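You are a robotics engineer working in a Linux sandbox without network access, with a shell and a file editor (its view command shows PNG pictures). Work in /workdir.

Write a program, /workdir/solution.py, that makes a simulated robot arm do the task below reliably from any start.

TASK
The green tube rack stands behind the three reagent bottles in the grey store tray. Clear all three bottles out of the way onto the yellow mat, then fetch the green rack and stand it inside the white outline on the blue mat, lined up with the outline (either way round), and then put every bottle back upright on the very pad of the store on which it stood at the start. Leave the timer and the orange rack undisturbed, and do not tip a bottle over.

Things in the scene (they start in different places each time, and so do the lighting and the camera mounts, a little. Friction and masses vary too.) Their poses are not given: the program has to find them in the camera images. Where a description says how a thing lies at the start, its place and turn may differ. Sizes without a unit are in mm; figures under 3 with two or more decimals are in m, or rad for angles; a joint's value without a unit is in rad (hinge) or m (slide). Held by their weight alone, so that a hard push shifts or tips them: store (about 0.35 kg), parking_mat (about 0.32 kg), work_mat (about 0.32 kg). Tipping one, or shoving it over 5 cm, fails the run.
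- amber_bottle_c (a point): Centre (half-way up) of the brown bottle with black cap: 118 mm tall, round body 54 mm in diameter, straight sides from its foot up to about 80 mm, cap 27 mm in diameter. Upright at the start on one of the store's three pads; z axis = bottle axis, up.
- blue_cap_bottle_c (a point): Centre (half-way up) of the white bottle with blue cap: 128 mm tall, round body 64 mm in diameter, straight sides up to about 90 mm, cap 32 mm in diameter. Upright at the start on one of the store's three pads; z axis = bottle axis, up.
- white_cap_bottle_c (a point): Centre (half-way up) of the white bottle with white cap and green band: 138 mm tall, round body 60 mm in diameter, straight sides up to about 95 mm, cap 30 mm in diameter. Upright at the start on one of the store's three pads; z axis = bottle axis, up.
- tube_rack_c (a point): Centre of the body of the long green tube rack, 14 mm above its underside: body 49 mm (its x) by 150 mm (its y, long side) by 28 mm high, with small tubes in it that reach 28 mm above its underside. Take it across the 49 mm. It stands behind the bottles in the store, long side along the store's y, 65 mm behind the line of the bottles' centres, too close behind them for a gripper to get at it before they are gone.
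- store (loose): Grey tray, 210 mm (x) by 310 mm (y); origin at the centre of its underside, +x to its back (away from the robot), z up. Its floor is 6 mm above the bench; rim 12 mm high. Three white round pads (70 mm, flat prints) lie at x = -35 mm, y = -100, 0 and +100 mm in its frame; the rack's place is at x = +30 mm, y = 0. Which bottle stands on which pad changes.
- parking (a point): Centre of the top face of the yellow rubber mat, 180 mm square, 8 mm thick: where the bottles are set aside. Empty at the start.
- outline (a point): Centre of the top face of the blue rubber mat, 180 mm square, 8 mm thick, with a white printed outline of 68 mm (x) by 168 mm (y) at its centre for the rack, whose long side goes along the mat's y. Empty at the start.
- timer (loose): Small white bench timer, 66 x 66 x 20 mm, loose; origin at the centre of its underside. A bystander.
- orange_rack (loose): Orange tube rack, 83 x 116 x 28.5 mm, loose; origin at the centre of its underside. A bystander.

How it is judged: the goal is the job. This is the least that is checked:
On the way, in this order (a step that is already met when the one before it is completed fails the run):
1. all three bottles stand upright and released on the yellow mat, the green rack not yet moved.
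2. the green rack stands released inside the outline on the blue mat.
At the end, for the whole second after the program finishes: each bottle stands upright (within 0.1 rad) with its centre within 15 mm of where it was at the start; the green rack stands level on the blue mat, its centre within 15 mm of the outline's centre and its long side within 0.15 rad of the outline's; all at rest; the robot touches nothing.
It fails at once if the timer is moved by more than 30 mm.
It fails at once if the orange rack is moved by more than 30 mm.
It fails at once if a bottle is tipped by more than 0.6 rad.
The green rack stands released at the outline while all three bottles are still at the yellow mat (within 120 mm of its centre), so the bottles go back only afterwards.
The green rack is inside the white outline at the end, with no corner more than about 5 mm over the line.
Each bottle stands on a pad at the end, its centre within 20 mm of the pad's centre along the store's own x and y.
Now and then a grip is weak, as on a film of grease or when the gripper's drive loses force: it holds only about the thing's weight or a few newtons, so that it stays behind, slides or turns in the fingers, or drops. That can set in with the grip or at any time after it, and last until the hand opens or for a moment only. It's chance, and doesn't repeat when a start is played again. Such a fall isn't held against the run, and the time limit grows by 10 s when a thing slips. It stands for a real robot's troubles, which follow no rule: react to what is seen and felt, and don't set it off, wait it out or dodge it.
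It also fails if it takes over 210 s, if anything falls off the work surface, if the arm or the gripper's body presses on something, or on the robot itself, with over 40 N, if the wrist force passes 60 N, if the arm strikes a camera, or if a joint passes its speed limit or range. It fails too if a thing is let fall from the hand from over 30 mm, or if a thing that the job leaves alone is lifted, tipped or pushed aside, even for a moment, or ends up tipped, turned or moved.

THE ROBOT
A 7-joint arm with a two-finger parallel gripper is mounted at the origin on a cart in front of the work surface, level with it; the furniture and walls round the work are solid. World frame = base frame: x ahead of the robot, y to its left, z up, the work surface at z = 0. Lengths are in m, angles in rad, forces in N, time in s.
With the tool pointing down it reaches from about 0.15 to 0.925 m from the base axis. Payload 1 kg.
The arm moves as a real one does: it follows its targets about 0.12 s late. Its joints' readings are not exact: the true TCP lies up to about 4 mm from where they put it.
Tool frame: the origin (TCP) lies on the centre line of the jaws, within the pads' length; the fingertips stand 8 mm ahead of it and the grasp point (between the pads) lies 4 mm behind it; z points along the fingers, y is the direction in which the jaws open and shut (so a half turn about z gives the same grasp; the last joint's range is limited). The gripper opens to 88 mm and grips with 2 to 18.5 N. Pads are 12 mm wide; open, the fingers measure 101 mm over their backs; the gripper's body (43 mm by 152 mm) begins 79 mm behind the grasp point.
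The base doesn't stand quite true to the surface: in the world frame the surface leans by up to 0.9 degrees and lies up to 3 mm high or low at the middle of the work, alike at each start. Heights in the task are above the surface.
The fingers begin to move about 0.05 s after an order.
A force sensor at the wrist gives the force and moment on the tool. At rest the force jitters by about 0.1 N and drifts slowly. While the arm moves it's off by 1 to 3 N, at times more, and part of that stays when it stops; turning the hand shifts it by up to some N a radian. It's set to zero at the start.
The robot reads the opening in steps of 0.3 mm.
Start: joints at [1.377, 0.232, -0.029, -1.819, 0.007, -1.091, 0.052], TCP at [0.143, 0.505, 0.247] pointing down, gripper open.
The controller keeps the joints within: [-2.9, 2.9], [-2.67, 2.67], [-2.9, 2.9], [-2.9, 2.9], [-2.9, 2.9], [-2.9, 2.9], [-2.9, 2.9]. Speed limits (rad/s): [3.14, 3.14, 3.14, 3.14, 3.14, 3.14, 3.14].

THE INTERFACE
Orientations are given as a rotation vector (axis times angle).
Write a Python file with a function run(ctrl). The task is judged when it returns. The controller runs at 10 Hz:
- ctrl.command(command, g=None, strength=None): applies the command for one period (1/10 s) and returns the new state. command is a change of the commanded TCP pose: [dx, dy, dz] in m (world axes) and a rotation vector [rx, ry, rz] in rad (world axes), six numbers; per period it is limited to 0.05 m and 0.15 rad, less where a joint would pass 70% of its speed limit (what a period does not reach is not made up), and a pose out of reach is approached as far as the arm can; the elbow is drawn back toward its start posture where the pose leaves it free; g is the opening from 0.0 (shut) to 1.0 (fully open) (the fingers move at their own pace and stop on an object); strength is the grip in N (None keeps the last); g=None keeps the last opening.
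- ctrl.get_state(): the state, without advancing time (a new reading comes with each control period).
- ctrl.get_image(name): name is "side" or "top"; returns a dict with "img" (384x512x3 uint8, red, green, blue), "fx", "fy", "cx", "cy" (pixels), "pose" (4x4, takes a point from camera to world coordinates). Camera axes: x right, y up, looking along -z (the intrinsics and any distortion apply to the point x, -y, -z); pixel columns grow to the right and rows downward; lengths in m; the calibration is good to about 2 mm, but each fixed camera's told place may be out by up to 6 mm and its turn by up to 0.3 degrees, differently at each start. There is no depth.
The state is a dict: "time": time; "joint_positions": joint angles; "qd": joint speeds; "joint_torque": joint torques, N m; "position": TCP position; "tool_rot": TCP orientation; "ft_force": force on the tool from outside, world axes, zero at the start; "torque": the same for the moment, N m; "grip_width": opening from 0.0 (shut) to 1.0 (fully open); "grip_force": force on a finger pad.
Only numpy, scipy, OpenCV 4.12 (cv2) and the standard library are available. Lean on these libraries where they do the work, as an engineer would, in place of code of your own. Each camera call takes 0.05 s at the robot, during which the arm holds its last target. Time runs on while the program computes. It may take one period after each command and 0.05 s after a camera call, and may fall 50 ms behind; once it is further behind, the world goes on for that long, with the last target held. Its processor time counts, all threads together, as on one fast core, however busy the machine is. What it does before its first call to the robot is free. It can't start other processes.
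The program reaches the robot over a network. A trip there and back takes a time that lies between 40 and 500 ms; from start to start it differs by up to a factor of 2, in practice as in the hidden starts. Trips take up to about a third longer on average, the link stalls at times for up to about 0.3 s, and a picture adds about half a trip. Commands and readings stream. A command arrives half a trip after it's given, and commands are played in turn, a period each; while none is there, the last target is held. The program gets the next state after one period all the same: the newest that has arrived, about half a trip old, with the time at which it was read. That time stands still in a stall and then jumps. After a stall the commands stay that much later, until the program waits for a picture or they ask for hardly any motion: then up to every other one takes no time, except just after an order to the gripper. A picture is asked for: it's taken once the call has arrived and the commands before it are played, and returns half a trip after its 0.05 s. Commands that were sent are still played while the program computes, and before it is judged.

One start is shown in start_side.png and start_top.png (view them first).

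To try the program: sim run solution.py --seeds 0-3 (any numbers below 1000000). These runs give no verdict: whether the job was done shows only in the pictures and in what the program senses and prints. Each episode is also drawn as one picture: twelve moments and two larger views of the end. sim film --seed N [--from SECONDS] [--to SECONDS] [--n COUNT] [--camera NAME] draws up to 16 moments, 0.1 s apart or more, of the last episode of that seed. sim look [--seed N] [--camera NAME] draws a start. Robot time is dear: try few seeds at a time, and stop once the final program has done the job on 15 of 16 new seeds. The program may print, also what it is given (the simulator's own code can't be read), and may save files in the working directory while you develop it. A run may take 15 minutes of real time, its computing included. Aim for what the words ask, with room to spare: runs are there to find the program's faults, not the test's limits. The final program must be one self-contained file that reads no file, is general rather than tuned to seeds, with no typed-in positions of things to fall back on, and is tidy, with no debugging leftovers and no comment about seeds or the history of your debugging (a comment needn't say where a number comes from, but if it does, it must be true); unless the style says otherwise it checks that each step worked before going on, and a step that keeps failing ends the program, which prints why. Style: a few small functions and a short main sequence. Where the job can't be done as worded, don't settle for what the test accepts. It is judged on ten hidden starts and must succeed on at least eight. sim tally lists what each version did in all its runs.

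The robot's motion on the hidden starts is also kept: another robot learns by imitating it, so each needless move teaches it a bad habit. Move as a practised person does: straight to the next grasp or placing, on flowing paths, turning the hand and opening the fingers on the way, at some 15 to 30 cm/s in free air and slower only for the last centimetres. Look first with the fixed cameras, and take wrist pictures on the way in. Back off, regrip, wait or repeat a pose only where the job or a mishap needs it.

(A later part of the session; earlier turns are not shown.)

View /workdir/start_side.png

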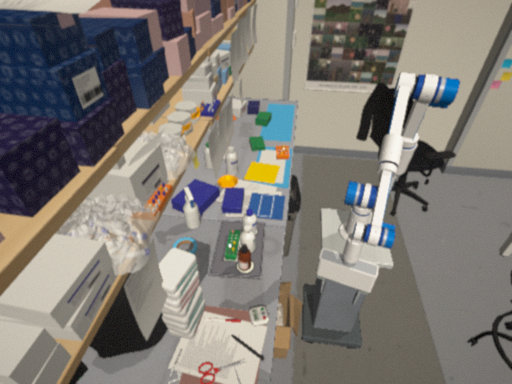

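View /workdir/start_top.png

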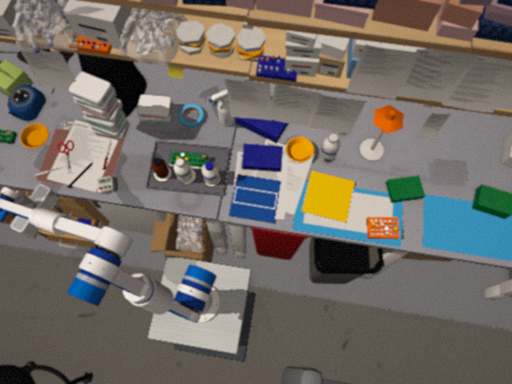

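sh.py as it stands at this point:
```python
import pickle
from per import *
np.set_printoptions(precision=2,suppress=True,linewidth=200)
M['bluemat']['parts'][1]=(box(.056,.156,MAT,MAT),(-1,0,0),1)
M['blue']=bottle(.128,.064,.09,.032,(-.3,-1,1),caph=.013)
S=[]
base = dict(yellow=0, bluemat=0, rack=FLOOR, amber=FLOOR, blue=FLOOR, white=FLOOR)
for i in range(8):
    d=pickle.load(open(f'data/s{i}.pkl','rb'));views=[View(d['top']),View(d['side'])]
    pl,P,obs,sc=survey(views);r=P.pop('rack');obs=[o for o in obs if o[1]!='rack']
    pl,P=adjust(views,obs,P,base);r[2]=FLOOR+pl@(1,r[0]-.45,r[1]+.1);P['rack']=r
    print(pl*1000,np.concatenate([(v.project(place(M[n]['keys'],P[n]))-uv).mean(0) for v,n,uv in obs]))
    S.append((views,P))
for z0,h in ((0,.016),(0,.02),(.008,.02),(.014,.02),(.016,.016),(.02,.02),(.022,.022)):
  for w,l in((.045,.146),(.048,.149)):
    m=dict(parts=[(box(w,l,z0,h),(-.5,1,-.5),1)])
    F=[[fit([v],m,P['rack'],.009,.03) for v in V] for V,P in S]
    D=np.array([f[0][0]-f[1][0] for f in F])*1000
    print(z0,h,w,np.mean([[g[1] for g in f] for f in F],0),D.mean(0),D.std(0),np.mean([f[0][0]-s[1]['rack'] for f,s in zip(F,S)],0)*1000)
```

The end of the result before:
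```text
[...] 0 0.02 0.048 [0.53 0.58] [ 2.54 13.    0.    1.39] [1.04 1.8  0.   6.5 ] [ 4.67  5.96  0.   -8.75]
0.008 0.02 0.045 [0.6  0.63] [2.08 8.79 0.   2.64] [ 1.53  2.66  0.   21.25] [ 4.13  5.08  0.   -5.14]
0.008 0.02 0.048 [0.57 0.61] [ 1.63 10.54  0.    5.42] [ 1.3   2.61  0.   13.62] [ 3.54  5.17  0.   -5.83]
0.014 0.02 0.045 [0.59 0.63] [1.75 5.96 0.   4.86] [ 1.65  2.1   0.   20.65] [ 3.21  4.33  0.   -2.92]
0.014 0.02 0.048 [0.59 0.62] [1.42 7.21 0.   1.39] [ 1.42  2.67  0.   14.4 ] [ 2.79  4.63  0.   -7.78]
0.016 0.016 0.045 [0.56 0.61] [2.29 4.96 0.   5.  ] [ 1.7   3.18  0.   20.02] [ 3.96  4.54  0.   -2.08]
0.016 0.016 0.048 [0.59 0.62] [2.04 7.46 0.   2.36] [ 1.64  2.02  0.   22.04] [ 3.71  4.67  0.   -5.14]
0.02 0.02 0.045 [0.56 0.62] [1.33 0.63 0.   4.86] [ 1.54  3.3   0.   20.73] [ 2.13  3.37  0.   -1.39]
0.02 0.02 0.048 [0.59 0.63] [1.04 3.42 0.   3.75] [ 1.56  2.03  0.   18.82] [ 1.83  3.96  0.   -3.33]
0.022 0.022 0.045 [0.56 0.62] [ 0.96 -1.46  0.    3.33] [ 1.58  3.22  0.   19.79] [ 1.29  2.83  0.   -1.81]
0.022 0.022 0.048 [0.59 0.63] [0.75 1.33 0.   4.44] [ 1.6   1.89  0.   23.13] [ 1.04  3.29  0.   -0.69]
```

```bash
cd /workdir; cat > solution.py <<'E'
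"""Park three bottles, stand the green rack in its outline, and put the bottles back.

Poses are arrays (x, y, z, yaw) in the bench frame: the world frame, leant and raised so that
z = 0 is the real work surface. A thing's pose is that of the centre of its underside; the hand's
pose is that of the TCP, with the jaws moving along its x.
"""
from dataclasses import dataclass

import cv2
import numpy as np
from scipy.ndimage import maximum_filter
from scipy.optimize import least_squares, linear_sum_assignment
from scipy.spatial.transform import Rotation

cv2.setNumThreads(1)

CAMERAS = ("top", "side")
STORE_FLOOR, MAT_TOP = 0.006, 0.008
PADS = np.array([(-0.065, y, 0) for y in (-0.1, 0, 0.1)])       # from the rack's place in the store
SLOTS = np.array([(0.032, -0.044, MAT_TOP), (-0.038, 0, MAT_TOP), (0.032, 0.044, MAT_TOP)])
OUTLINE_HALF = np.array([0.034, 0.084])
LOOKOUT = np.array([0.22, 0.27, 0.22])      # with the hand here, the arm hides nothing on the bench
SEEN = 0.38                                 # least outline score of a thing that is really there

PERIOD = 0.1
SPEED, SPEED_UP, SLOW_DOWN, TURN_RATE = 0.28, 0.5, 0.3, 1.0
WRIST_RANGE = 2.7
FULL_OPENING = 0.088
FIRM_GRIP, SOFT_GRIP = 18.5, 8.0
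TOUCH_FORCE, BUMP_FORCE = 4.0, 25.0
CARRY_HEIGHT, CLEARANCE = 0.055, 0.022      # the first clears rims, mats and flat clutter
TRIES = 4


class Failure(Exception):
    """The job cannot go on."""


class Mishap(Exception):
    """A step went wrong, and can be tried again after a new look."""


# ---------------------------------------------------------------- shapes

@dataclass(eq=False)
class Thing:
    name: str
    parts: list             # (points of a convex part, RGB weights in which it outshines its surround)
    marks: np.ndarray       # points whose pixels sum up one sighting
    height: float = 0.0
    radius: float = 0.0
    grip_width: float = 0.0
    grip_height: float = 0.0
    is_round: bool = False
    pose: np.ndarray = None


def ring(radius, z):
    angle = np.linspace(0, 2 * np.pi, 32, endpoint=False)
    return np.c_[radius * np.cos(angle), radius * np.sin(angle), np.full(32, z)]


def box(size_x, size_y, *levels):
    return np.array([(x * size_x / 2, y * size_y / 2, z) for z in levels for x in (-1, 1) for y in (-1, 1)])


def make_bottle(name, height, diameter, straight, cap, cap_side, cap_tint, body_tint=None):
    """A bottle, held by its cap so that it hangs upright. No tint means any contrast counts."""
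    lid = np.vstack([ring(cap / 2, height), ring(cap / 2, height - cap_side)])
    shoulder = [ring(diameter / 2 * np.cos(a), straight + 0.02 * np.sin(a)) for a in np.linspace(0, 1.2, 6)]
    body = np.vstack([ring(diameter / 2, 0), *shoulder])
    return Thing(name, [(lid, cap_tint), (body, body_tint)], np.array([(0, 0, height - 0.01)]),
                 height, diameter / 2, grip_width=cap, grip_height=height - 0.009, is_round=True)


def place(points, pose):
    """Points given in a pose's own frame, in the bench frame; takes a stack of poses too."""
    pose = np.asarray(pose)[..., None, :]
    cos, sin = np.cos(pose[..., 3]), np.sin(pose[..., 3])
    x, y, z = np.atleast_2d(points).T
    return np.stack(np.broadcast_arrays(cos * x - sin * y, sin * x + cos * y, z), -1) + pose[..., :3]


def raised(pose, height):
    return pose + (0, 0, height, 0)


def distance(a, b):
    return np.linalg.norm(a[:2] - b[:2])


# ---------------------------------------------------------------- seeing

class Camera:
    def __init__(self, ctrl, name):
        self.ctrl, self.name = ctrl, name
        shot = self.snap()
        self.focal = np.array([-shot["fx"], shot["fy"]])
        self.centre = np.array([shot["cx"], shot["cy"]])
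        self.told = np.array(shot["pose"])
        self.axes, self.origin = self.told[:3, :3], self.told[:3, 3]

    def snap(self):
        shot = self.ctrl.get_image(self.name)
        self.image = shot["img"].astype(np.float32)
        return shot

    def mount(self, error, lean, offset):
        """Put the camera in the bench frame, given the error (shift, turn) of its told pose."""
        self.axes = (lean.inv() * Rotation.from_rotvec(error[3:])).as_matrix() @ self.told[:3, :3]
        self.origin = lean.inv().apply(self.told[:3, 3] + error[:3] - offset)

    def project(self, points):
        local = (points - self.origin) @ self.axes
        return self.centre + self.focal * local[..., :2] / local[..., 2:]

    def colours(self, pixels):
        return cv2.remap(self.image, pixels.astype(np.float32), None, cv2.INTER_CUBIC)


def silhouette(camera, points, pose):
    """Evenly spaced points on a convex part's outline, and their outward normals in the picture."""
    pixels = camera.project(place(points, pose))
    hull = cv2.convexHull(pixels.astype(np.float32), returnPoints=False).ravel()
    hull = np.r_[hull, hull[0]]
    edges = np.diff(pixels[hull], axis=0)
    lengths = np.linalg.norm(edges, axis=1)
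    along = np.r_[0, np.cumsum(lengths)]
    count = int(np.clip(along[-1], 24, 100))
    at = (np.arange(count) + 0.5) * along[-1] / count
    normals = (edges[:, ::-1] * (1, -1) / lengths[:, None])[np.searchsorted(along, at) - 1]
    return np.stack([np.interp(at, along, axis) for axis in points[hull].T], 1), normals


def outline_score(camera, thing, poses):
    """For each pose, how clearly (up to 1) the picture has edges along the thing's outline."""
    scores = []
    for points, tint in thing.parts:
        rim, normals = silhouette(camera, points, poses.mean(0))
        pixels = camera.project(place(rim, poses))
        step = camera.colours(pixels - 0.8 * normals) - camera.colours(pixels + 0.8 * normals)
        contrast = np.sqrt(np.mean(step ** 2, -1)) if tint is None else step @ np.float32(tint)
        scores.append(np.mean(contrast / (np.abs(contrast) + 25), -1))
    return np.mean(scores, 0)


def fit(cameras, thing, pose, reach, turn=0.09, rise=0.0):
    """The best pose near a guess, and its score, by a coarse-to-fine search."""
    step = np.array([0.003, 0.003, 0.003, 0.03])
    count = np.round(np.array([reach, reach, rise, 0 if thing.is_round else turn]) / step)
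    for _ in range(3):
        grid = np.meshgrid(*[np.arange(-n, n + 1) for n in count])
        poses = pose + np.stack(grid, -1).reshape(-1, 4) * step
        scores = np.mean([outline_score(camera, thing, poses) for camera in cameras], 0)
        pose = poses[scores.argmax()]
        step, count = step / 3, 2 * (count > 0)
    return pose, scores.max()


def fit_by_colour(camera, thing, hues, base):
    """The best fit of a box-shaped thing to the patches of its hue within the arm's reach."""
    cell, corner = 0.004, np.array([0.15, -0.925])
    x, y = np.meshgrid(*[np.arange(start, 0.925, cell) for start in corner])
    plan = camera.colours(camera.project(np.dstack([x, y, np.full_like(x, base + thing.marks[0, 2])])))
    hsv = cv2.cvtColor(plan.clip(0, 255).astype(np.uint8), cv2.COLOR_RGB2HSV)
    mask = cv2.inRange(hsv, (hues[0], 100, 40), (hues[1], 255, 255))
    mask = cv2.morphologyEx(mask, cv2.MORPH_CLOSE, np.ones((5, 5)))
    mask = cv2.morphologyEx(mask, cv2.MORPH_OPEN, np.ones((3, 3)))
    size = np.ptp(thing.marks[:, :2], axis=0)
    guesses = []
    for contour in cv2.findContours(mask, cv2.RETR_EXTERNAL, cv2.CHAIN_APPROX_SIMPLE)[0]:
        centre, sides, degrees = cv2.minAreaRect(contour)
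        for seen, yaw in ((sides, np.radians(degrees)), (sides[::-1], np.radians(degrees - 90))):
            misfit = np.abs(np.multiply(seen, cell) - size).sum()
            if misfit < 0.08:
                guesses.append((np.r_[corner + np.multiply(centre, cell), base, yaw], 0.009 + misfit / 2))
    if not guesses:
        raise Failure(f"cannot see the {thing.name}")
    guesses = sorted(guesses, key=lambda guess: guess[1])[:3]
    return max((fit([camera], thing, *guess) for guess in guesses), key=lambda found: found[1])


def likely_spots(camera, bottle, ends, count=8):
    """The poses that look most like the bottle in the region round two places."""
    low, high = np.min(ends, 0)[:2] - 0.08, np.max(ends, 0)[:2] + 0.08
    x, y = np.meshgrid(*[np.arange(a, b, 0.004) for a, b in zip(low, high)])
    poses = np.dstack(np.broadcast_arrays(x, y, STORE_FLOOR, 0))
    strips = np.array_split(poses, len(poses) // 15)
    scores = np.concatenate([outline_score(camera, bottle, s.reshape(-1, 4)) for s in strips]).reshape(x.shape)
    peaks = scores == maximum_filter(scores, 7)
    return poses[peaks][np.argsort(-scores[peaks])[:count]]


class Scene:
    """Where the things are, as the two fixed cameras see them."""

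    def __init__(self, ctrl):
        self.bottles = [
            make_bottle("amber bottle", 0.118, 0.054, 0.080, 0.027, 0.018, (-1, 0, 0), (0, -0.5, -0.5)),
            make_bottle("blue-capped bottle", 0.128, 0.064, 0.090, 0.032, 0.014, (-0.3, -1, 1)),
            make_bottle("white-capped bottle", 0.138, 0.060, 0.095, 0.030, 0.002, (0, 0, 1))]
        self.rack = Thing("green rack", [(box(0.048, 0.149, 0.019, 0.025), (-0.5, 1, -0.5))],
                          box(0.049, 0.150, 0.022), 0.028, 0.079, grip_width=0.049, grip_height=0.014)
        slab, face = box(0.18, 0.18, 0, MAT_TOP), box(0.18, 0.18, MAT_TOP)
        self.parking = Thing("yellow mat", [(slab, (0.5, 0.5, -1))], face)
        self.outline = Thing("blue mat", [(slab, (0, -0.7, -0.3)), (box(0.056, 0.156, MAT_TOP), (-1, 0, 0))], face)
        self.pads = Thing("pads", [(ring(0.034, 0) + pad, (0.3, 0.4, 0.3)) for pad in PADS], PADS)
        self.loose = [*self.bottles, self.rack]
        self.cameras = self.top, self.side = [Camera(ctrl, name) for name in CAMERAS]
        self.sightings = []
        self.find_boxes()
        self.adjust()
        self.find_bottles()
        self.adjust()
        self.pads.pose = self.rack.pose

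    def sight(self, camera, thing, reach):
        pose, score = fit([camera], thing, thing.pose, reach)
        if score > SEEN:
            self.sightings.append((camera, thing, camera.project(place(thing.marks, pose))))
        return score > SEEN

    def sight_in_both(self, thing, side_reach):
        if not any([self.sight(self.top, thing, 0.003), self.sight(self.side, thing, side_reach)]):
            raise Failure(f"cannot make out the {thing.name}")

    def find_boxes(self):
        for thing, hues, base in ((self.parking, (20, 40), 0), (self.outline, (104, 116), 0),
                                  (self.rack, (45, 85), STORE_FLOOR)):
            thing.pose, _ = fit_by_colour(self.top, thing, hues, base)
            if thing is self.parking:       # a plain square: take the quarter turn that faces the robot
                thing.pose[3] = (thing.pose[3] + np.pi / 4) % (np.pi / 2) - np.pi / 4
            self.sight_in_both(thing, 0.033)

    def find_bottles(self):
        """Try each bottle on each pad, and keep them in the order of their pads."""
        fits = [[fit(self.cameras, bottle, np.r_[pad, 0], 0.036) for bottle in self.bottles]
                for pad in place(PADS, self.rack.pose)]
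        _, order = linear_sum_assignment([[score for _, score in row] for row in fits], maximize=True)
        for row, i in zip(fits, order):
            self.bottles[i].pose = row[i][0]
            self.sight_in_both(self.bottles[i], 0.003)
        self.bottles = [self.bottles[i] for i in order]

    def adjust(self):
        """Bundle adjustment of the cameras' errors, the bench's height and lean, and the poses."""
        things = list(dict.fromkeys(thing for _, thing, _ in self.sightings))
        first = np.array([thing.pose for thing in things])
        middle = np.r_[first[:, :2].mean(0), 0]
        spread = np.r_[np.tile([0.003] * 3 + [0.0025] * 3, 2), 0.002, 0.009, 0.006,
                       np.tile([0.1, 0.1, 1.0], len(things))]

        def residuals(scaled):
            errors, (height,), tilt, shifts = np.split(scaled * spread, [12, 13, 15])
            self.lean = Rotation.from_rotvec([*tilt, 0])
            self.offset = middle - self.lean.apply(middle) + (0, 0, height)
            for camera, error in zip(self.cameras, errors.reshape(2, 6)):
                camera.mount(error, self.lean, self.offset)
            for thing, pose in zip(things, first + np.insert(shifts.reshape(-1, 3), 2, 0, axis=1)):
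                thing.pose = pose
            misses = [(camera.project(place(thing.marks, thing.pose)) - pixels) / (0.25 * len(pixels) ** 0.5)
                      for camera, thing, pixels in self.sightings]
            return np.r_[scaled, np.vstack(misses).ravel()]

        residuals(least_squares(residuals, np.zeros(len(spread)), loss="soft_l1", f_scale=2, ftol=1e-5).x)

    def confirm(self, cameras, thing):
        """Measure a thing near where it is thought to be; False if it is not seen there."""
        pose, score = fit(cameras, thing, thing.pose, 0.015)
        if score > SEEN:
            thing.pose = pose
        return score > SEEN

    def search(self, thing, last_held):
        """Find a thing that may have ended up anywhere on its way, and at an unknown height."""
        if thing.is_round:
            others = [other for other in self.bottles if other is not thing]
            guesses = [pose for pose in likely_spots(self.top, thing, [thing.pose, last_held])
                       if all(distance(pose, other.pose) > 0.04 for other in others)]
        else:
            guesses = [fit_by_colour(self.top, thing, (45, 85), STORE_FLOOR)[0]]
        fits = []
        for guess in guesses:
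            sight_line = self.top.origin - guess[:3] - (0, 0, thing.height)
            poses = guess + np.outer(np.arange(-0.006, 0.036, 0.003), np.r_[sight_line / sight_line[2], 0])
            best = poses[outline_score(self.side, thing, poses).argmax()]
            fits.append(fit(self.cameras, thing, best, 0.003, rise=0.003))
        pose, score = max(fits, key=lambda found: found[1], default=(None, 0))
        if score < SEEN:
            raise Failure(f"cannot find the {thing.name} standing anywhere")
        thing.pose = pose

    def height_to_pass(self, start, goal, radius, carried=None):
        """The height that clears what stands near a straight way. A carried thing starts and ends
        in a free place, so what is behind its start or beyond its goal does not count."""
        way = goal[:2] - start[:2]
        height = CARRY_HEIGHT
        for thing in self.loose:
            share = (thing.pose[:2] - start[:2]) @ way / max(way @ way, 1e-9)
            if thing is carried or (carried and not 0 < share < 1):
                continue
            if distance(thing.pose, start[:2] + np.clip(share, 0, 1) * way) < radius + thing.radius + 0.012:
                height = max(height, thing.pose[2] + thing.height + CLEARANCE)
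        return height


# ---------------------------------------------------------------- moving

def bezier(a, b, c):
    t = np.linspace(0, 1, 16)[:, None]
    return (1 - t) ** 2 * a + 2 * t * (1 - t) * b + t ** 2 * c


def arch(start, goal, height):
    """Points of a path that rises to a height, crosses and comes down, with rounded corners."""
    up, over = (np.r_[end[:2], max(height, end[2])] for end in (start, goal))
    ahead = (over - up) * min(0.5, 0.055 / max(np.linalg.norm(over - up), 1e-9))
    leave, enter = (top - (0, 0, min(0.035, 0.5 * (top[2] - end[2]))) for top, end in ((up, start), (over, goal)))
    return np.vstack([start[:3], bezier(leave, up, up + ahead), bezier(over - ahead, over, enter), goal[:3]])


def trajectory(start, goal, height):
    """One pose for each period along the arch, easing in and out; the hand turns while it crosses."""
    points = arch(start, goal, height)
    crossed = np.linalg.norm(points[:, :2] - start[:2], axis=1) + np.linspace(0, 1e-6, len(points))
    path = np.c_[points, start[3] + (goal[3] - start[3]) * crossed / crossed[-1]]
    lengths = np.linalg.norm(np.diff(path, axis=0) * (1, 1, 1, SPEED / TURN_RATE), axis=1)
    along = np.r_[0, np.cumsum(lengths + 1e-9)]
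    marks = np.linspace(0, along[-1], 500)
    mid = (marks[1:] + marks[:-1]) / 2
    speed = np.sqrt(2 * np.minimum(SPEED_UP * mid, SLOW_DOWN * (along[-1] - mid))).clip(max=SPEED)
    times = np.r_[0, np.cumsum(np.diff(marks) / speed)]
    at = np.interp(np.linspace(0, times[-1], int(times[-1] / PERIOD) + 2)[1:], times, marks)
    return np.stack([np.interp(at, along, axis) for axis in path.T], 1)


class Arm:
    """The hand, pointing down at the bench, steered by poses in the bench frame."""

    def __init__(self, ctrl, lean, offset):
        self.ctrl, self.lean, self.offset = ctrl, lean, offset
        self.state = ctrl.get_state()
        self.target = np.array(self.state["position"])
        self.rotation = Rotation.from_rotvec(self.state["tool_rot"])
        jaws = self.rotation.apply([0, 1, 0])
        self.pose = np.r_[lean.inv().apply(self.target - offset), np.arctan2(jaws[1], jaws[0])]
        self.stride = np.zeros(4)
        self.opening, self.strength = FULL_OPENING, FIRM_GRIP
        self.ordered = None

    @property
    def width(self):
        return self.state["grip_width"] * FULL_OPENING

    @property
    def force(self):
        return np.array(self.state["ft_force"])

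    def step(self, pose):
        target = self.lean.apply(pose[:3]) + self.offset
        rotation = self.lean * Rotation.from_euler("xz", [np.pi, pose[3] + np.pi / 2])
        change = np.r_[target - self.target, (rotation * self.rotation.inv()).as_rotvec()]
        order = {"g": self.opening / FULL_OPENING, "strength": self.strength}
        self.state = self.ctrl.command(change, **({} if order == self.ordered else order))
        self.stride, self.ordered = pose - self.pose, order
        self.pose, self.target, self.rotation = pose, target, rotation

    def hold_until(self, done, seconds=2.0):
        for _ in range(round(seconds / PERIOD)):
            self.step(self.pose)
            if done():
                return True
        return False

    def brake(self):
        """Run out a move that was broken off, without going any lower."""
        while np.linalg.norm(self.stride[:2]) > 0.006:
            self.step(self.pose + self.stride * (0.55, 0.55, 0, 0))

    def check_free(self):
        if np.linalg.norm(self.force) > BUMP_FORCE:
            self.step(np.r_[self.lean.inv().apply(self.state["position"] - self.offset), self.pose[3]])
            self.stride = np.zeros(4)
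            raise Mishap("the hand ran into something")

    def facing(self, pose):
        """The same grasp, with the half turn that needs least turning within the last joint's range."""
        swing = np.arctan2(pose[1], pose[0]) - np.arctan2(self.pose[1], self.pose[0])
        turns = (pose[3] - self.pose[3]) % np.pi + np.pi * np.arange(-2, 2)
        turns = turns[np.abs(self.state["joint_positions"][-1] + swing - turns) < WRIST_RANGE]
        return np.r_[pose[:3], self.pose[3] + min(turns, key=abs)]

    def move(self, goal, height):
        for pose in trajectory(self.pose, self.facing(goal), height):
            self.step(pose)
            self.check_free()

    def trim(self, meant, seen):
        """The jaws centre what they hold, so a miss along them is the arm's offset from the cameras."""
        jaws = np.array([np.cos(meant[3]), np.sin(meant[3]), 0])
        miss = jaws * np.clip((seen - meant)[:3] @ jaws, -0.01, 0.01)
        self.offset = self.offset - miss
        self.pose = self.pose + np.r_[miss, 0]


# ---------------------------------------------------------------- handling

def travel(arm, scene, goal):
    arm.move(goal, scene.height_to_pass(arm.pose, goal, 0.08) + 0.008)      # the fingertips lead the TCP


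def reach(arm, scene, thing):
    arm.opening = min(FULL_OPENING, thing.grip_width + 0.036)
    travel(arm, scene, raised(thing.pose, thing.grip_height))


def grip(arm, thing):
    arm.opening, arm.strength = 0.0, FIRM_GRIP
    arm.hold_until(lambda: arm.width < thing.grip_width - 0.006
                   or (arm.width < thing.grip_width + 0.001 and arm.state["grip_force"] > 0.5))
    if abs(arm.width - thing.grip_width) > 0.005:
        raise Mishap(f"the fingers shut to {arm.width * 1000:.0f} mm")


def check_held(arm, thing):
    if arm.width < thing.grip_width - 0.006:
        raise Mishap("it slipped out of the fingers")


def carry(arm, scene, thing, goal):
    """Take the held thing over and lower it until it is felt to stand. The grip is eased for the
    landing, so that a thing that has slid or turned is pushed back rather than pressed down."""
    height = scene.height_to_pass(thing.pose, goal, thing.radius, thing)
    height = max(height, thing.pose[2] + CLEARANCE) + thing.grip_height
    end = arm.facing(raised(goal, thing.grip_height - 0.001))
    loads = []
    for pose in trajectory(arm.pose, end, height):
        landing = distance(pose, end) < 0.002 and pose[2] < arm.pose[2]
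        if landing and (pose[2] < end[2] + 0.015 or arm.force[2] > np.median(loads) + TOUCH_FORCE):
            arm.strength = SOFT_GRIP
        arm.step(pose)
        loads.append(arm.force[2])
        check_held(arm, thing)
        arm.check_free()
    while arm.force[2] < np.median(loads[-15:]) + TOUCH_FORCE:
        if arm.pose[2] < end[2] - 0.02:
            raise Failure(f"nothing is felt under the {thing.name}")
        arm.step(raised(arm.pose, -0.0005))
        check_held(arm, thing)


def release(arm, thing):
    arm.opening = min(FULL_OPENING, thing.grip_width + 0.036)
    if not arm.hold_until(lambda: arm.width > thing.grip_width + 0.003):
        raise Failure("the fingers do not open")


def look_round(arm, scene, lost=None):
    """Draw the arm out of both cameras' way and measure the bottles and the rack anew."""
    last_held = arm.pose
    travel(arm, scene, np.r_[LOOKOUT, arm.pose[3]])
    for camera in scene.cameras:
        camera.snap()
    if lost:
        scene.search(lost, last_held)
    for thing in scene.loose:
        if not scene.confirm(scene.cameras, thing):
            scene.search(thing, thing.pose)


def transfer(arm, scene, thing, goal, reached=False):
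    """Pick a thing up and stand it at the goal, fetching it again if it gets away."""
    for attempt in range(TRIES):
        try:
            if attempt or not reached:
                reach(arm, scene, thing)
            grip(arm, thing)
            carry(arm, scene, thing, goal)
            release(arm, thing)
            thing.pose = goal
            return
        except Mishap as mishap:
            print(f"{arm.state['time']:.1f} s, {thing.name}: {mishap}")
            arm.opening = FULL_OPENING
            arm.brake()
            look_round(arm, scene, lost=thing)
            if stands_at(thing, goal):
                return
    raise Failure(f"could not move the {thing.name} in {TRIES} tries")


def stands_at(thing, goal):
    if thing.is_round:
        return distance(thing.pose, goal) < 0.008
    corners = place(place(thing.marks, thing.pose) - goal[:3], (0, 0, 0, -goal[3]))
    return np.all(np.abs(corners[:, :2]) < OUTLINE_HALF - 0.001)


def put_right(arm, scene, goals):
    """Look from aside and move whatever is off its goal, until all is in place."""
    for _ in range(TRIES):
        look_round(arm, scene)
        astray = [thing for thing, goal in goals.items() if not stands_at(thing, goal)]
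        if not astray:
            return
        for thing in astray:
            print(f"{thing.name}: {distance(thing.pose, goals[thing]) * 1000:.0f} mm off its place")
            transfer(arm, scene, thing, goals[thing])
    raise Failure(f"the {astray[0].name} will not stay in its place")


# ---------------------------------------------------------------- the job

def park_bottles(arm, scene):
    """Nearest bottle to the farthest slot, so that none has to pass another. Ends with the hand at
    the rack, from where the top camera can check the mat. Returns the bottles in the order taken."""
    bottles = sorted(scene.bottles, key=lambda bottle: distance(bottle.pose, scene.parking.pose))
    slots = sorted(place(SLOTS, scene.parking.pose), key=lambda slot: -distance(slot, scene.rack.pose))
    goals = {bottle: np.r_[slot, bottle.pose[3]] for bottle, slot in zip(bottles, slots)}
    for bottle, goal in goals.items():
        transfer(arm, scene, bottle, goal)
    reach(arm, scene, scene.rack)
    scene.top.snap()
    if all(scene.confirm([scene.top], bottle) and distance(bottle.pose, goals[bottle]) < 0.013 for bottle in bottles):
        meant = goals[bottles[0]]
        arm.trim(meant, meant + np.median([bottle.pose - goals[bottle] for bottle in bottles], 0))
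    else:
        put_right(arm, scene, goals)
        reach(arm, scene, scene.rack)
    return bottles


def find_homes(scene, starts):
    """Where each bottle goes back: where it stood, drawn a little toward the centre of its pad."""
    pose, score = fit([scene.top], scene.pads, scene.pads.pose, 0.015, turn=0.06)
    if score < SEEN:
        return starts
    homes = {}
    for bottle, pad in zip(scene.bottles, place(PADS, pose)):
        inward = np.clip((pad[:2] - starts[bottle][:2]) / 3, -0.004, 0.004)
        homes[bottle] = starts[bottle] + np.r_[inward, 0, 0]
    return homes


def fetch_rack(arm, scene, goal):
    transfer(arm, scene, scene.rack, goal, reached=True)
    scene.top.snap()
    if not (scene.confirm([scene.top], scene.rack) and stands_at(scene.rack, goal)):
        put_right(arm, scene, {scene.rack: goal})


def run(ctrl):
    try:
        scene = Scene(ctrl)
        arm = Arm(ctrl, scene.lean, scene.offset)
        starts = {bottle: bottle.pose for bottle in scene.bottles}
        rack_goal = raised(scene.outline.pose, MAT_TOP)

        parked = park_bottles(arm, scene)
        homes = find_homes(scene, starts)
        fetch_rack(arm, scene, rack_goal)
        for bottle in reversed(parked):
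            transfer(arm, scene, bottle, homes[bottle])
        put_right(arm, scene, {scene.rack: rack_goal, **homes})
        print("Done: the rack is in its outline and the bottles are back on their pads.")
    except (Failure, Mishap) as reason:
        print(f"Stopped: {reason}.")
E
cat > wrap.py <<'E'

import pickle
FAULTS = {}
class Proxy:
    def __init__(s,c): s.c=c; s.log=[]; s.pics=[]; s.cmd=np.array(c.get_state()['position']); s.n=0; s.k=0
    def get_state(s): return s.c.get_state()
    def get_image(s,n):
        d=s.c.get_image(n); s.pics.append((n,s.c.get_state()['time'],d)); return d
    def command(s,c,g=None,strength=None):
        if g==0 and strength>18: s.n+=1; s.k=0
        s.k+=1
        for k,gg,ss in FAULTS.get(s.n,()):
            if k==s.k: g,strength=gg,ss
        st=s.c.command(c,g=g,strength=strength); s.cmd=s.cmd+c[:3]
        s.log.append(dict(st,cmd=s.cmd,tag='%d/%d g=%s s=%s'%(s.n,s.k,g and round(g,2),strength))); return st
_run=run; _confirm=Scene.confirm; _search=Scene.search; _init=Scene.__init__; _homes=find_homes; G={}
mm=lambda p:(np.array(p)*[1000,1000,1000,57.3]).round(1).tolist()
def init(s,c):
    _init(s,c); G['s']=s; G['start']={t.name:t.pose for t in s.loose}; print('lean',(s.lean.as_rotvec()*1000).round(1))
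def confirm(s,cams,t):
    p=t.pose; r=_confirm(s,cams,t); print('  conf',t.name[:6],mm(t.pose-p),[round(float(outline_score(c,t,t.pose[None])[0]),2) for c in cams],'' if r else 'NO'); return r
def search(s,t,l):
    _search(s,t,l); print('  search',t.name,mm(t.pose))
def find_homes(s,st):
    G['padimg']=s.top.image; return _homes(s,st)
Scene.__init__=init; Scene.confirm=confirm; Scene.search=search
def run(ctrl):
    P=Proxy(ctrl)
    try:
        _run(P); s=G['s']
        if 'padimg' in G:
            s.top.image=G['padimg']; pp,sc=fit([s.top],s.pads,s.pads.pose,.021)
            print('pads',mm(pp-s.pads.pose),round(float(sc),2),'END from start',[mm(b.pose-G['start'][b.name])[:2] for b in s.bottles],'from pad',[((b.pose[:2]-p[:2])*1000).round(0).tolist() for b,p in zip(s.bottles,place(PADS,pp))],'rack',mm(s.rack.pose-s.outline.pose))
    finally:
        fn='data/r_%d.pkl'%int(abs(P.pics[0][2]['pose'][0,3])*1e7); print(fn,'j7 %.2f'%min([l['joint_positions'][6] for l in P.log]+[0]))
        pickle.dump(dict(log=P.log,pics=P.pics),open(fn,'wb'))
E
cat > off.py <<'E'
import pickle,time
from solution import *
class C:
    def __init__(s,d): s.d=d
    def get_image(s,n): return s.d[n]
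if __name__=='__main__':
  for i in range(8):
    d=pickle.load(open(f'data/s{i}.pkl','rb'));t=time.process_time();s=Scene(C(d));t=time.process_time()-t
    s2=Scene(C(dict(top=d['top2'],side=d['side2'])))
    print(i,round(t,2),len(s.sightings),(s.lean.as_rotvec()*1e3).round(1),[(t.pose*[1e3,1e3,1e3,57.3]).round().tolist() for t in s.loose+[s.parking,s.outline]],[round(float(distance(a.pose,b.pose))*1e3,1) for a,b in zip(s.loose,s2.loose)],min(outline_score(c,t,t.pose[None])[0] for c in s.cameras for t in s.loose))
E
python3 off.py && cat solution.py wrap.py > dev.py && sim run dev.py --seeds 0-3
```

```text
0 0.67 12 [-12.    1.3   0. ] [[461.0, 279.0, 6.0, 0.0], [464.0, 182.0, 6.0, 0.0], [443.0, 91.0, 6.0, 0.0], [530.0, 175.0, 6.0, -7.0], [442.0, -400.0, 0.0, 1.0], [420.0, -133.0, 0.0, 3.0]] [0.4, 0.9, 1.0, 0.8] 0.4900999
1 0.61 12 [-7.9 -1.6  0. ] [[449.0, 135.0, 6.0, 0.0], [426.0, 336.0, 6.0, 0.0], [435.0, 223.0, 6.0, -0.0], [503.0, 243.0, 6.0, 7.0], [426.0, -191.0, 0.0, 3.0], [447.0, -445.0, 0.0, 7.0]] [0.1, 2.9, 0.6, 0.0] 0.5115485
2 0.66 12 [-8.1  0.4  0. ] [[449.0, 214.0, 6.0, 0.0], [456.0, 315.0, 6.0, 0.0], [439.0, 131.0, 6.0, 0.0], [517.0, 213.0, 6.0, -3.0], [437.0, -122.0, 0.0, -3.0], [499.0, -459.0, 0.0, -5.0]] [2.0, 1.1, 1.3, 2.0] 0.48059732
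3 0.56 12 [-17.4  -1.5   0. ] [[443.0, 62.0, 6.0, 0.0], [428.0, 258.0, 6.0, 0.0], [434.0, 154.0, 6.0, -0.0], [507.0, 164.0, 6.0, 2.0], [427.0, -165.0, 0.0, 5.0], [468.0, -410.0, 0.0, -6.0]] [0.7, 0.4, 0.4, 0.4] 0.52615786
4 0.65 12 [-5.1 -2.2  0. ] [[471.0, 293.0, 6.0, -0.0], [462.0, 183.0, 6.0, 0.0], [486.0, 380.0, 6.0, 0.0], [541.0, 274.0, 6.0, -7.0], [472.0, -415.0, 0.0, -0.0], [429.0, -149.0, 0.0, -4.0]] [0.3, 1.4, 0.8, 0.6] 0.47124478
5 0.62 12 [-7.1 -1.5  0. ] [[446.0, 122.0, 6.0, -0.0], [475.0, 215.0, 6.0, 0.0], [486.0, 312.0, 6.0, 0.0], [542.0, 206.0, 6.0, -6.0], [437.0, -344.0, 0.0, 2.0], [424.0, -131.0, 0.0, 5.0]] [0.6, 0.2, 0.1, 0.4] 0.5883497
Traceback (most recent call last):
  File "/workdir/off.py", line 8, in <module>
    d=pickle.load(open(f'data/s{i}.pkl','rb'));t=time.process_time();s=Scene(C(d));t=time.process_time()-t
                                                                       ~~~~~^^^^^^
  File "/workdir/solution.py", line 211, in __init__
    self.find_boxes()
    ~~~~~~~~~~~~~~~^^
  File "/workdir/solution.py", line 230, in find_boxes
    thing.pose, _ = fit_by_colour(self.top, thing, hues, base)
                    ~~~~~~~~~~~~~^^^^^^^^^^^^^^^^^^^^^^^^^^^^^
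  File "/workdir/solution.py", line 178, in fit_by_colour
    raise Failure(f"cannot see the {thing.name}")
solution.Failure: cannot see the blue mat
```

```bash
cd /workdir; python3 - <<'E'
s=open('solution.py').read()
a=s.index('def fit_by_colour'); b=s.index('def likely_spots')
s=s[:a]+'''def hue_patches(camera, hues, z):
    """Bounding rectangles (centre, sides, yaw) of coloured patches at a height, within the arm's
    reach. The light shifts the hues, so several overlapping bands of them are tried."""
    cell, corner = 0.004, np.array([0.15, -0.925])
    x, y = np.meshgrid(*[np.arange(start, 0.925, cell) for start in corner])
    plan = cv2.blur(camera.colours(camera.project(np.dstack([x, y, np.full_like(x, z)]))), (3, 3))
    hsv = cv2.cvtColor(plan.clip(0, 255).astype(np.uint8), cv2.COLOR_RGB2HSV)
    for shift in (-4, -2, 0, 2, 4):
        mask = cv2.inRange(hsv, (hues[0] + shift, 85, 40), (hues[1] + shift, 255, 255))
        mask = cv2.morphologyEx(mask, cv2.MORPH_CLOSE, np.ones((5, 5)))
        mask = cv2.morphologyEx(mask, cv2.MORPH_OPEN, np.ones((3, 3)))
        for contour in cv2.findContours(mask, cv2.RETR_EXTERNAL, cv2.CHAIN_APPROX_SIMPLE)[0]:
            centre, sides, degrees = map(np.array, cv2.minAreaRect(contour))
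            yield corner + centre * cell, sides * cell, np.radians(degrees)
            yield corner + centre * cell, sides[::-1] * cell, np.radians(degrees - 90)


def fit_by_colour(camera, thing, base):
    """The pose of a box-shaped thing: its best fit to the patches of about its hue and size."""
    size = np.ptp(thing.marks[:, :2], axis=0)
    patches = sorted((np.abs(sides - size).sum(), *centre, base, yaw)
                     for centre, sides, yaw in hue_patches(camera, thing.hues, base + thing.marks[0, 2]))
    tried, fits = [], []
    for misfit, *pose in patches:
        if misfit < 0.08 and len(tried) < 4 and not any(np.allclose(pose, old, atol=0.05) for old in tried):
            tried.append(pose)
            fits.append(fit([camera], thing, np.array(pose), 0.009 + misfit / 3))
    if not fits:
        raise Failure(f"cannot see the {thing.name}")
    return max(fits, key=lambda found: found[1])[0]


'''+s[b:]
s=s.replace('''    is_round: bool = False
''','''    is_round: bool = False
    hues: tuple = ()        # OpenCV's hue range, for the things that are found by colour
''')
s=s.replace('''0.028, 0.079, grip_width=0.049, grip_height=0.014)''','''height=0.028, radius=0.079,
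                          grip_width=0.049, grip_height=0.014, hues=(45, 85))''')
s=s.replace('''[(slab, (0.5, 0.5, -1))], face)''','''[(slab, (0.5, 0.5, -1))], face, hues=(20, 38))''')
s=s.replace('''(-1, 0, 0))], face)''','''(-1, 0, 0))],
                             face, hues=(105, 115))''')
s=s.replace('''        for thing, hues, base in ((self.parking, (20, 40), 0), (self.outline, (104, 116), 0),
                                  (self.rack, (45, 85), STORE_FLOOR)):
            thing.pose, _ = fit_by_colour(self.top, thing, hues, base)''','''        for thing, base in ((self.parking, 0), (self.outline, 0), (self.rack, STORE_FLOOR)):
            thing.pose = fit_by_colour(self.top, thing, base)''')
s=s.replace("fit_by_colour(self.top, thing, (45, 85), STORE_FLOOR)[0]","fit_by_colour(self.top, thing, STORE_FLOOR)")
open('solution.py','w').write(s)
E
cat >> off.py <<'E'
    for t,z in ((s.rack,.028),(s.outline,.008),(s.parking,.008)):
        size=np.ptp(t.marks[:,:2],axis=0)
        print('     ',[(round(m*1e3),round(y,2),round(float(fit([s.top],t,np.array([x,y,z-t.marks[0,2],a]),.009+m/3)[1]),2)) for m,x,y,a in sorted((float(np.abs(sd-size).sum()),*map(float,c),a) for c,sd,a in hue_patches(s.top,t.hues,z))[:11] if m<.08])
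E
python3 off.py && cat solution.py wrap.py > dev.py && sim run dev.py --seeds 0-3
```

```text
0 0.71 12 [-12.4   1.3   0. ] [[461.0, 279.0, 6.0, 0.0], [464.0, 182.0, 6.0, 0.0], [443.0, 91.0, 6.0, 0.0], [530.0, 175.0, 6.0, -7.0], [442.0, -399.0, 0.0, 1.0], [420.0, -132.0, 0.0, 2.0]] [0.2, 1.3, 1.0, 0.7] 0.49103037
      [(6, 0.17, 0.53), (6, 0.17, 0.53), (6, 0.17, 0.53), (6, 0.17, 0.53), (6, 0.17, 0.53), (56, -0.7, 0.31), (59, -0.7, 0.31), (59, -0.7, 0.31), (59, -0.7, 0.31), (61, -0.7, 0.31)]
      [(9, -0.13, 0.33), (9, -0.13, 0.33), (9, -0.13, 0.33), (9, -0.13, 0.33), (9, -0.13, 0.71), (9, -0.13, 0.71), (9, -0.13, 0.71), (9, -0.13, 0.71)]
      [(3, -0.4, 0.85), (3, -0.4, 0.85), (3, -0.4, 0.85), (3, -0.4, 0.85), (3, -0.4, 0.85), (3, -0.4, 0.85), (3, -0.4, 0.85), (3, -0.4, 0.85), (4, -0.4, 0.85), (4, -0.4, 0.85)]
1 0.68 12 [-7.8 -1.4  0. ] [[448.0, 135.0, 6.0, -0.0], [426.0, 337.0, 6.0, 0.0], [435.0, 223.0, 6.0, -0.0], [503.0, 242.0, 6.0, 7.0], [426.0, -191.0, 0.0, 3.0], [447.0, -445.0, 0.0, 7.0]] [0.2, 3.0, 0.4, 0.4] 0.5118068
      [(10, 0.24, 0.54), (10, 0.24, 0.54), (10, 0.24, 0.54), (10, 0.24, 0.54), (10, 0.24, 0.54), (59, -0.7, 0.31), (59, -0.7, 0.31), (59, -0.7, 0.31), (59, -0.7, 0.31), (60, -0.7, 0.31)]
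      [(5, -0.44, 0.31), (5, -0.44, 0.68), (7, -0.45, 0.31), (7, -0.45, 0.68), (11, -0.45, 0.31), (11, -0.45, 0.68), (12, -0.45, 0.31), (12, -0.45, 0.68)]
      [(9, -0.19, 0.81), (9, -0.19, 0.81), (12, -0.19, 0.81), (12, -0.19, 0.81), (12, -0.19, 0.81), (12, -0.19, 0.81), (12, -0.19, 0.81), (12, -0.19, 0.81), (12, -0.19, 0.81), (12, -0.19, 0.81)]
2 0.65 12 [-8.  -0.5  0. ] [[449.0, 214.0, 6.0, -0.0], [456.0, 315.0, 6.0, 0.0], [439.0, 130.0, 6.0, -0.0], [517.0, 213.0, 6.0, -4.0], [437.0, -123.0, 0.0, -3.0], [499.0, -460.0, 0.0, -5.0]] [1.1, 0.4, 0.5, 0.4] 0.48141432
      [(4, 0.21, 0.59), (4, 0.21, 0.59), (4, 0.21, 0.59), (4, 0.21, 0.59), (4, 0.21, 0.59), (58, -0.7, 0.32), (58, -0.7, 0.31), (58, -0.7, 0.31), (58, -0.7, 0.31), (59, -0.7, 0.31)]
      [(4, -0.46, 0.74), (4, -0.46, 0.37), (6, -0.46, 0.74), (6, -0.46, 0.38), (7, -0.46, 0.74), (7, -0.46, 0.38), (8, -0.46, 0.74), (8, -0.46, 0.74), (8, -0.46, 0.37), (8, -0.46, 0.37)]
      [(7, -0.12, 0.82), (7, -0.12, 0.82), (7, -0.12, 0.82), (7, -0.12, 0.82), (10, -0.12, 0.82), (10, -0.12, 0.82), (10, -0.12, 0.82), (10, -0.12, 0.82), (10, -0.12, 0.82), (10, -0.12, 0.82), (76, 0.12, 0.2)]
3 0.57 12 [-17.2  -1.8   0. ] [[443.0, 63.0, 6.0, 0.0], [428.0, 258.0, 6.0, 0.0], [434.0, 154.0, 6.0, 0.0], [507.0, 164.0, 6.0, 2.0], [427.0, -165.0, 0.0, 5.0], [468.0, -411.0, 0.0, -6.0]] [0.5, 0.4, 0.6, 0.7] 0.5264015
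      [(3, 0.17, 0.59), (3, 0.17, 0.59), (3, 0.17, 0.59), (3, 0.17, 0.59), (3, 0.17, 0.59), (61, -0.71, 0.31), (61, -0.71, 0.31), (62, -0.71, 0.3), (62, -0.71, 0.3), (62, -0.71, 0.3)]
      [(3, -0.41, 0.7), (3, -0.41, 0.34), (4, -0.41, 0.7), (4, -0.41, 0.34), (6, -0.41, 0.7), (6, -0.41, 0.34), (8, -0.41, 0.7), (8, -0.41, 0.34), (9, -0.41, 0.7), (9, -0.41, 0.34)]
      [(3, -0.17, 0.81), (3, -0.17, 0.81), (8, -0.16, 0.81), (8, -0.16, 0.81), (10, -0.16, 0.81), (10, -0.16, 0.81), (10, -0.16, 0.81), (10, -0.16, 0.81), (29, -0.17, 0.81), (29, -0.17, 0.81)]
4 0.76 12 [-5.2 -1.9  0. ] [[471.0, 293.0, 6.0, 0.0], [462.0, 183.0, 6.0, 0.0], [486.0, 380.0, 6.0, 0.0], [541.0, 275.0, 6.0, -7.0], [472.0, -415.0, 0.0, -0.0], [428.0, -148.0, 0.0, -4.0]] [0.6, 0.2, 0.3, 1.1] 0.47636622
      [(6, 0.27, 0.65), (6, 0.27, 0.65), (6, 0.27, 0.65), (6, 0.27, 0.65), (6, 0.27, 0.65), (60, -0.7, 0.3), (60, -0.7, 0.3), (60, -0.7, 0.3), (60, -0.7, 0.3), (60, -0.7, 0.3)]
      [(2, -0.15, 0.67), (2, -0.15, 0.67), (2, -0.15, 0.67), (2, -0.15, 0.67), (2, -0.15, 0.32), (2, -0.15, 0.32), (2, -0.15, 0.32), (2, -0.15, 0.32), (76, -0.85, 0.08), (76, -0.85, 0.12)]
      [(0, -0.42, 0.83), (0, -0.42, 0.83), (0, -0.42, 0.83), (0, -0.42, 0.83), (0, -0.42, 0.83), (0, -0.42, 0.83), (0, -0.42, 0.83), (0, -0.42, 0.83), (0, -0.42, 0.83), (0, -0.42, 0.83)]
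5 0.9 12 [-7.1 -1.7  0. ] [[446.0, 121.0, 6.0, -0.0], [475.0, 215.0, 6.0, 0.0], [486.0, 313.0, 6.0, 0.0], [542.0, 206.0, 6.0, -6.0], [436.0, -344.0, 0.0, 2.0], [423.0, -131.0, 0.0, 5.0]] [0.2, 0.2, 0.1, 0.2] 0.5898043
      [(7, 0.21, 0.62), (7, 0.21, 0.62), (7, 0.21, 0.62), (7, 0.21, 0.62), (7, 0.21, 0.62), (60, -0.71, 0.28), (60, -0.71, 0.28), (60, -0.71, 0.28), (60, -0.71, 0.28), (61, -0.71, 0.29)]
      [(3, -0.13, 0.27), (3, -0.13, 0.27), (3, -0.13, 0.27), (3, -0.13, 0.64), (3, -0.13, 0.64), (3, -0.13, 0.64), (4, -0.13, 0.28), (4, -0.13, 0.64), (76, -0.85, 0.08), (76, -0.85, 0.14)]
      [(0, -0.34, 0.83), (0, -0.34, 0.83), (1, -0.34, 0.83), (1, -0.34, 0.83), (1, -0.34, 0.83), (1, -0.34, 0.83), (1, -0.34, 0.83), (1, -0.34, 0.83), (2, -0.34, 0.83), (2, -0.34, 0.83)]
6 0.75 12 [-12.4  -2.3   0. ] [[455.0, 218.0, 6.0, -0.0], [463.0, 304.0, 6.0, 0.0], [423.0, 130.0, 6.0, -0.0], [520.0, 204.0, 6.0, -11.0], [433.0, -213.0, 0.0, 3.0], [440.0, -504.0, 0.0, -5.0]] [0.4, 0.4, 0.4, 0.5] 0.4738534
      [(5, 0.2, 0.64), (5, 0.2, 0.64), (5, 0.2, 0.64), (5, 0.2, 0.64), (5, 0.2, 0.64), (59, -0.71, 0.26), (59, -0.71, 0.26), (61, -0.71, 0.27), (61, -0.71, 0.26), (61, -0.71, 0.26)]
      [(3, -0.5, 0.64), (3, -0.5, 0.31), (13, -0.5, 0.64), (13, -0.5, 0.31), (29, -0.5, 0.64), (29, -0.5, 0.31)]
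      [(5, -0.21, 0.8), (5, -0.21, 0.8), (5, -0.21, 0.8), (5, -0.21, 0.8), (5, -0.21, 0.8), (5, -0.21, 0.8), (5, -0.21, 0.8), (5, -0.21, 0.8), (5, -0.21, 0.8), (5, -0.21, 0.8)]
7 0.61 12 [-11.   -1.5   0. ] [[477.0, 94.0, 6.0, -0.0], [456.0, 280.0, 6.0, 0.0], [470.0, 192.0, 6.0, 0.0], [537.0, 196.0, 6.0, 4.0], [447.0, -395.0, 0.0, -6.0], [426.0, -137.0, 0.0, 2.0]] [0.2, 0.2, 0.4, 0.1] 0.5006607
      [(8, 0.2, 0.56), (8, 0.2, 0.56), (8, 0.2, 0.56), (8, 0.2, 0.56), (8, 0.2, 0.56), (60, -0.71, 0.3), (60, -0.71, 0.3), (61, -0.71, 0.3), (61, -0.71, 0.3), (61, -0.71, 0.3)]
      [(6, -0.14, 0.3), (6, -0.14, 0.3), (6, -0.14, 0.3), (6, -0.14, 0.3), (6, -0.14, 0.67), (6, -0.14, 0.67), (6, -0.14, 0.67), (6, -0.14, 0.67), (75, -0.14, 0.3), (75, -0.14, 0.67), (80, -0.85, 0.07)]
      [(3, -0.4, 0.84), (3, -0.4, 0.84), (3, -0.4, 0.84), (3, -0.4, 0.84), (3, -0.4, 0.84), (3, -0.4, 0.84), (3, -0.4, 0.84), (3, -0.4, 0.84), (3, -0.4, 0.84), (3, -0.4, 0.84), (60, 0.12, 0.18)]
seed 0: ran (58.11 s, 0.71 s of it while the program computed)
  peaks (forces smoothed over 0.04 s; joint_speed as a share of its limit): {'wrist_N': 16.07, 'joint_speed': 0.27}
  printed:
    lean [-12.4   1.3   0. ]
      conf white- [-2.7, 2.0, 0.0, 0.0] [0.63] 
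      conf blue-c [-4.7, 5.7, 0.0, 0.0] [0.72] 
      conf amber  [-4.0, 3.0, 0.0, 0.0] [0.61] 
      conf green  [-0.3, 0.0, 0.0, 1.0] [0.47] 
      conf amber  [5.0, -3.3, 0.0, 0.0] [0.54, 0.67] 
      conf blue-c [4.3, -4.3, 0.0, 0.0] [0.68, 0.6] 
      conf white- [1.3, -2.0, 0.0, 0.0] [0.36, 0.52] 
      conf green  [1.7, 1.3, 0.0, 0.4] [0.67, 0.59] 
    Done: the rack is in its outline and the bottles are back on their pads.
    pads [-3.3, -0.3, 0.0, -1.1] 0.71 END from start [[3.1, -4.2], [3.8, -3.9], [9.0, -2.0]] from pad [[-2.0, 2.0], [5.0, -5.0], [-6.0, -6.0]] rack [1.3, 1.3, 8.0, 1.3]
    data/r_1868596.pkl j7 -2.36
seed 1: ran (59.18 s, 0.71 s of it while the program computed)
  peaks (forces smoothed over 0.04 s; joint_speed as a share of its limit): {'wrist_N': 17.58, 'joint_speed': 0.26}
  printed:
    lean [-7.8 -1.4  0. ]
      conf amber  [-4.7, 5.7, 0.0, 0.0] [0.65] 
      conf white- [-2.3, 3.3, 0.0, 0.0] [0.7] 
      conf blue-c [-6.0, 1.3, 0.0, 0.0] [0.71] 
      conf green  [0.0, 0.0, 0.0, 0.0] [0.37] NO
      conf amber  [0.7, 0.3, 0.0, 0.0] [0.64, 0.29] 
      conf blue-c [0.7, 0.3, 0.0, 0.0] [0.7, 0.71] 
      conf white- [0.7, 0.0, 0.0, 0.0] [0.7, 0.65] 
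      conf green  [0.3, 1.7, 0.0, 0.4] [0.65, 0.59] 
      conf amber  [2.7, -3.7, 0.0, 0.0] [0.63, 0.56] 
      conf blue-c [2.7, -1.0, 0.0, 0.0] [0.56, 0.61] 
      conf white- [1.3, -4.3, 0.0, 0.0] [0.45, 0.62] 
      conf green  [0.3, 0.0, 0.0, 0.4] [0.65, 0.59] 
    Done: the rack is in its outline and the bottles are back on their pads.
    pads [-1.3, -1.0, 0.0, -0.4] 0.61 END from start [[2.5, -3.8], [2.1, -0.4], [2.5, -2.0]] from pad [[3.0, -3.0], [-0.0, -12.0], [3.0, 1.0]] rack [0.7, 1.7, 8.0, 0.8]
    data/r_1870485.pkl j7 -2.49
seed 2: ran (84.83 s, 0.82 s of it while the program computed)
  peaks (forces smoothed over 0.04 s; joint_speed as a share of its limit): {'wrist_N': 18.54, 'joint_speed': 0.27}
  printed:
    lean [-8.  -0.5  0. ]
      conf white- [-2.3, 1.0, 0.0, 0.0] [0.6] 
      conf amber  [-3.3, 1.7, 0.0, 0.0] [0.45] 
      conf blue-c [-2.7, 3.3, 0.0, 0.0] [0.69] 
      conf green  [9.3, -3.7, 0.0, 0.2] [0.41] 
      conf amber  [2.0, 5.0, 0.0, 0.0] [0.45, 0.6] 
      conf blue-c [0.0, 0.3, 0.0, 0.0] [0.68, 0.71] 
      conf white- [1.0, 1.0, 0.0, 0.0] [0.58, 0.5] 
      conf green  [0.7, 0.3, 0.0, 1.5] [0.66, 0.59] 
    green rack: 11 mm off its place
      conf amber  [0.0, -1.0, 0.0, 0.0] [0.47, 0.59] 
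      conf blue-c [0.0, -0.3, 0.0, 0.0] [0.69, 0.71] 
      conf white- [0.0, 0.0, 0.0, 0.0] [0.58, 0.51] 
      conf green  [8.3, -2.0, 0.0, -1.1] [0.66, 0.57] 
    green rack: 9 mm off its place
      conf amber  [0.0, 0.0, 0.0, 0.0] [0.45, 0.58] 
      conf blue-c [0.0, 0.3, 0.0, 0.0] [0.69, 0.71] 
      conf white- [0.0, -0.7, 0.0, 0.0] [0.59, 0.5] 
      conf green  [8.3, -2.3, 0.0, -0.2] [0.67, 0.58] 
    green rack: 9 mm off its place
      conf amber  [0.7, -0.7, 0.0, 0.0] [0.46, 0.58] 
      conf blue-c [0.0, -0.3, 0.0, 0.0] [0.69, 0.71] 
      conf white- [0.0, 0.7, 0.0, 0.0] [0.59, 0.5] 
      conf green  [8.7, -1.3, 0.0, -0.6] [0.66, 0.57] 
    green rack: 9 mm off its place
    71.2 s, green rack: it slipped out of the fingers
      search green rack [510.3, -463.9, -2.0, -3.0]
      conf amber  [-1.0, 1.3, 0.0, 0.0] [0.47, 0.59] 
      conf blue-c [0.3, 0.3, 0.0, 0.0] [0.69, 0.71] 
      conf white- [-0.7, -0.7, 0.0, 0.0] [0.59, 0.5] 
      conf green  [0.0, 0.0, 0.0, 0.0] [0.66, 0.66] 
    Stopped: the green rack will not stay in its place.
    pads [-3.0, -0.7, 0.0, 0.2] 0.74 END from start [[25.3, -296.8], [-52.0, -328.8], [12.3, -391.0]] from pad [[21.0, -283.0], [-52.0, -330.0], [13.0, -392.0]] rack [0.0, 0.0, 8.0, 0.0]
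    data/r_2010047.pkl j7 -2.30
seed 3: ran (49.58 s, 0.62 s of it while the program computed)
  peaks (forces smoothed over 0.04 s; joint_speed as a share of its limit): {'wrist_N': 17.32, 'joint_speed': 0.27}
  printed:
    lean [-17.2  -1.8   0. ]
      conf amber  [-2.3, 1.7, 0.0, 0.0] [0.65] 
      conf white- [-0.3, 2.0, 0.0, 0.0] [0.73] 
      conf blue-c [-2.3, 0.7, 0.0, 0.0] [0.72] 
      conf green  [3.0, 1.7, 0.0, 0.4] [0.43] 
      conf amber  [2.0, -2.3, 0.0, 0.0] [0.68, 0.55] 
      conf blue-c [3.7, -3.0, 0.0, 0.0] [0.61, 0.64] 
      conf white- [-1.3, -2.7, 0.0, 0.0] [0.47, 0.6] 
      conf green  [0.0, 0.7, 0.0, 0.2] [0.66, 0.64] 
    Done: the rack is in its outline and the bottles are back on their pads.
    pads [-2.3, 1.7, 0.0, -0.6] 0.69 END from start [[1.6, -1.7], [0.5, 0.8], [6.9, -0.8]] from pad [[3.0, -4.0], [-5.0, -10.0], [-3.0, -7.0]] rack [3.0, 2.3, 8.0, 0.6]
    data/r_1857147.pkl j7 -2.19
seed 0 drawn, picture: /workdir/pics/film_13_0.png
seed 1 drawn, picture: /workdir/pics/film_13_1.png
seed 2 drawn, picture: /workdir/pics/film_13_2.png
seed 3 drawn, picture: /workdir/pics/film_13_3.png
4 run
```

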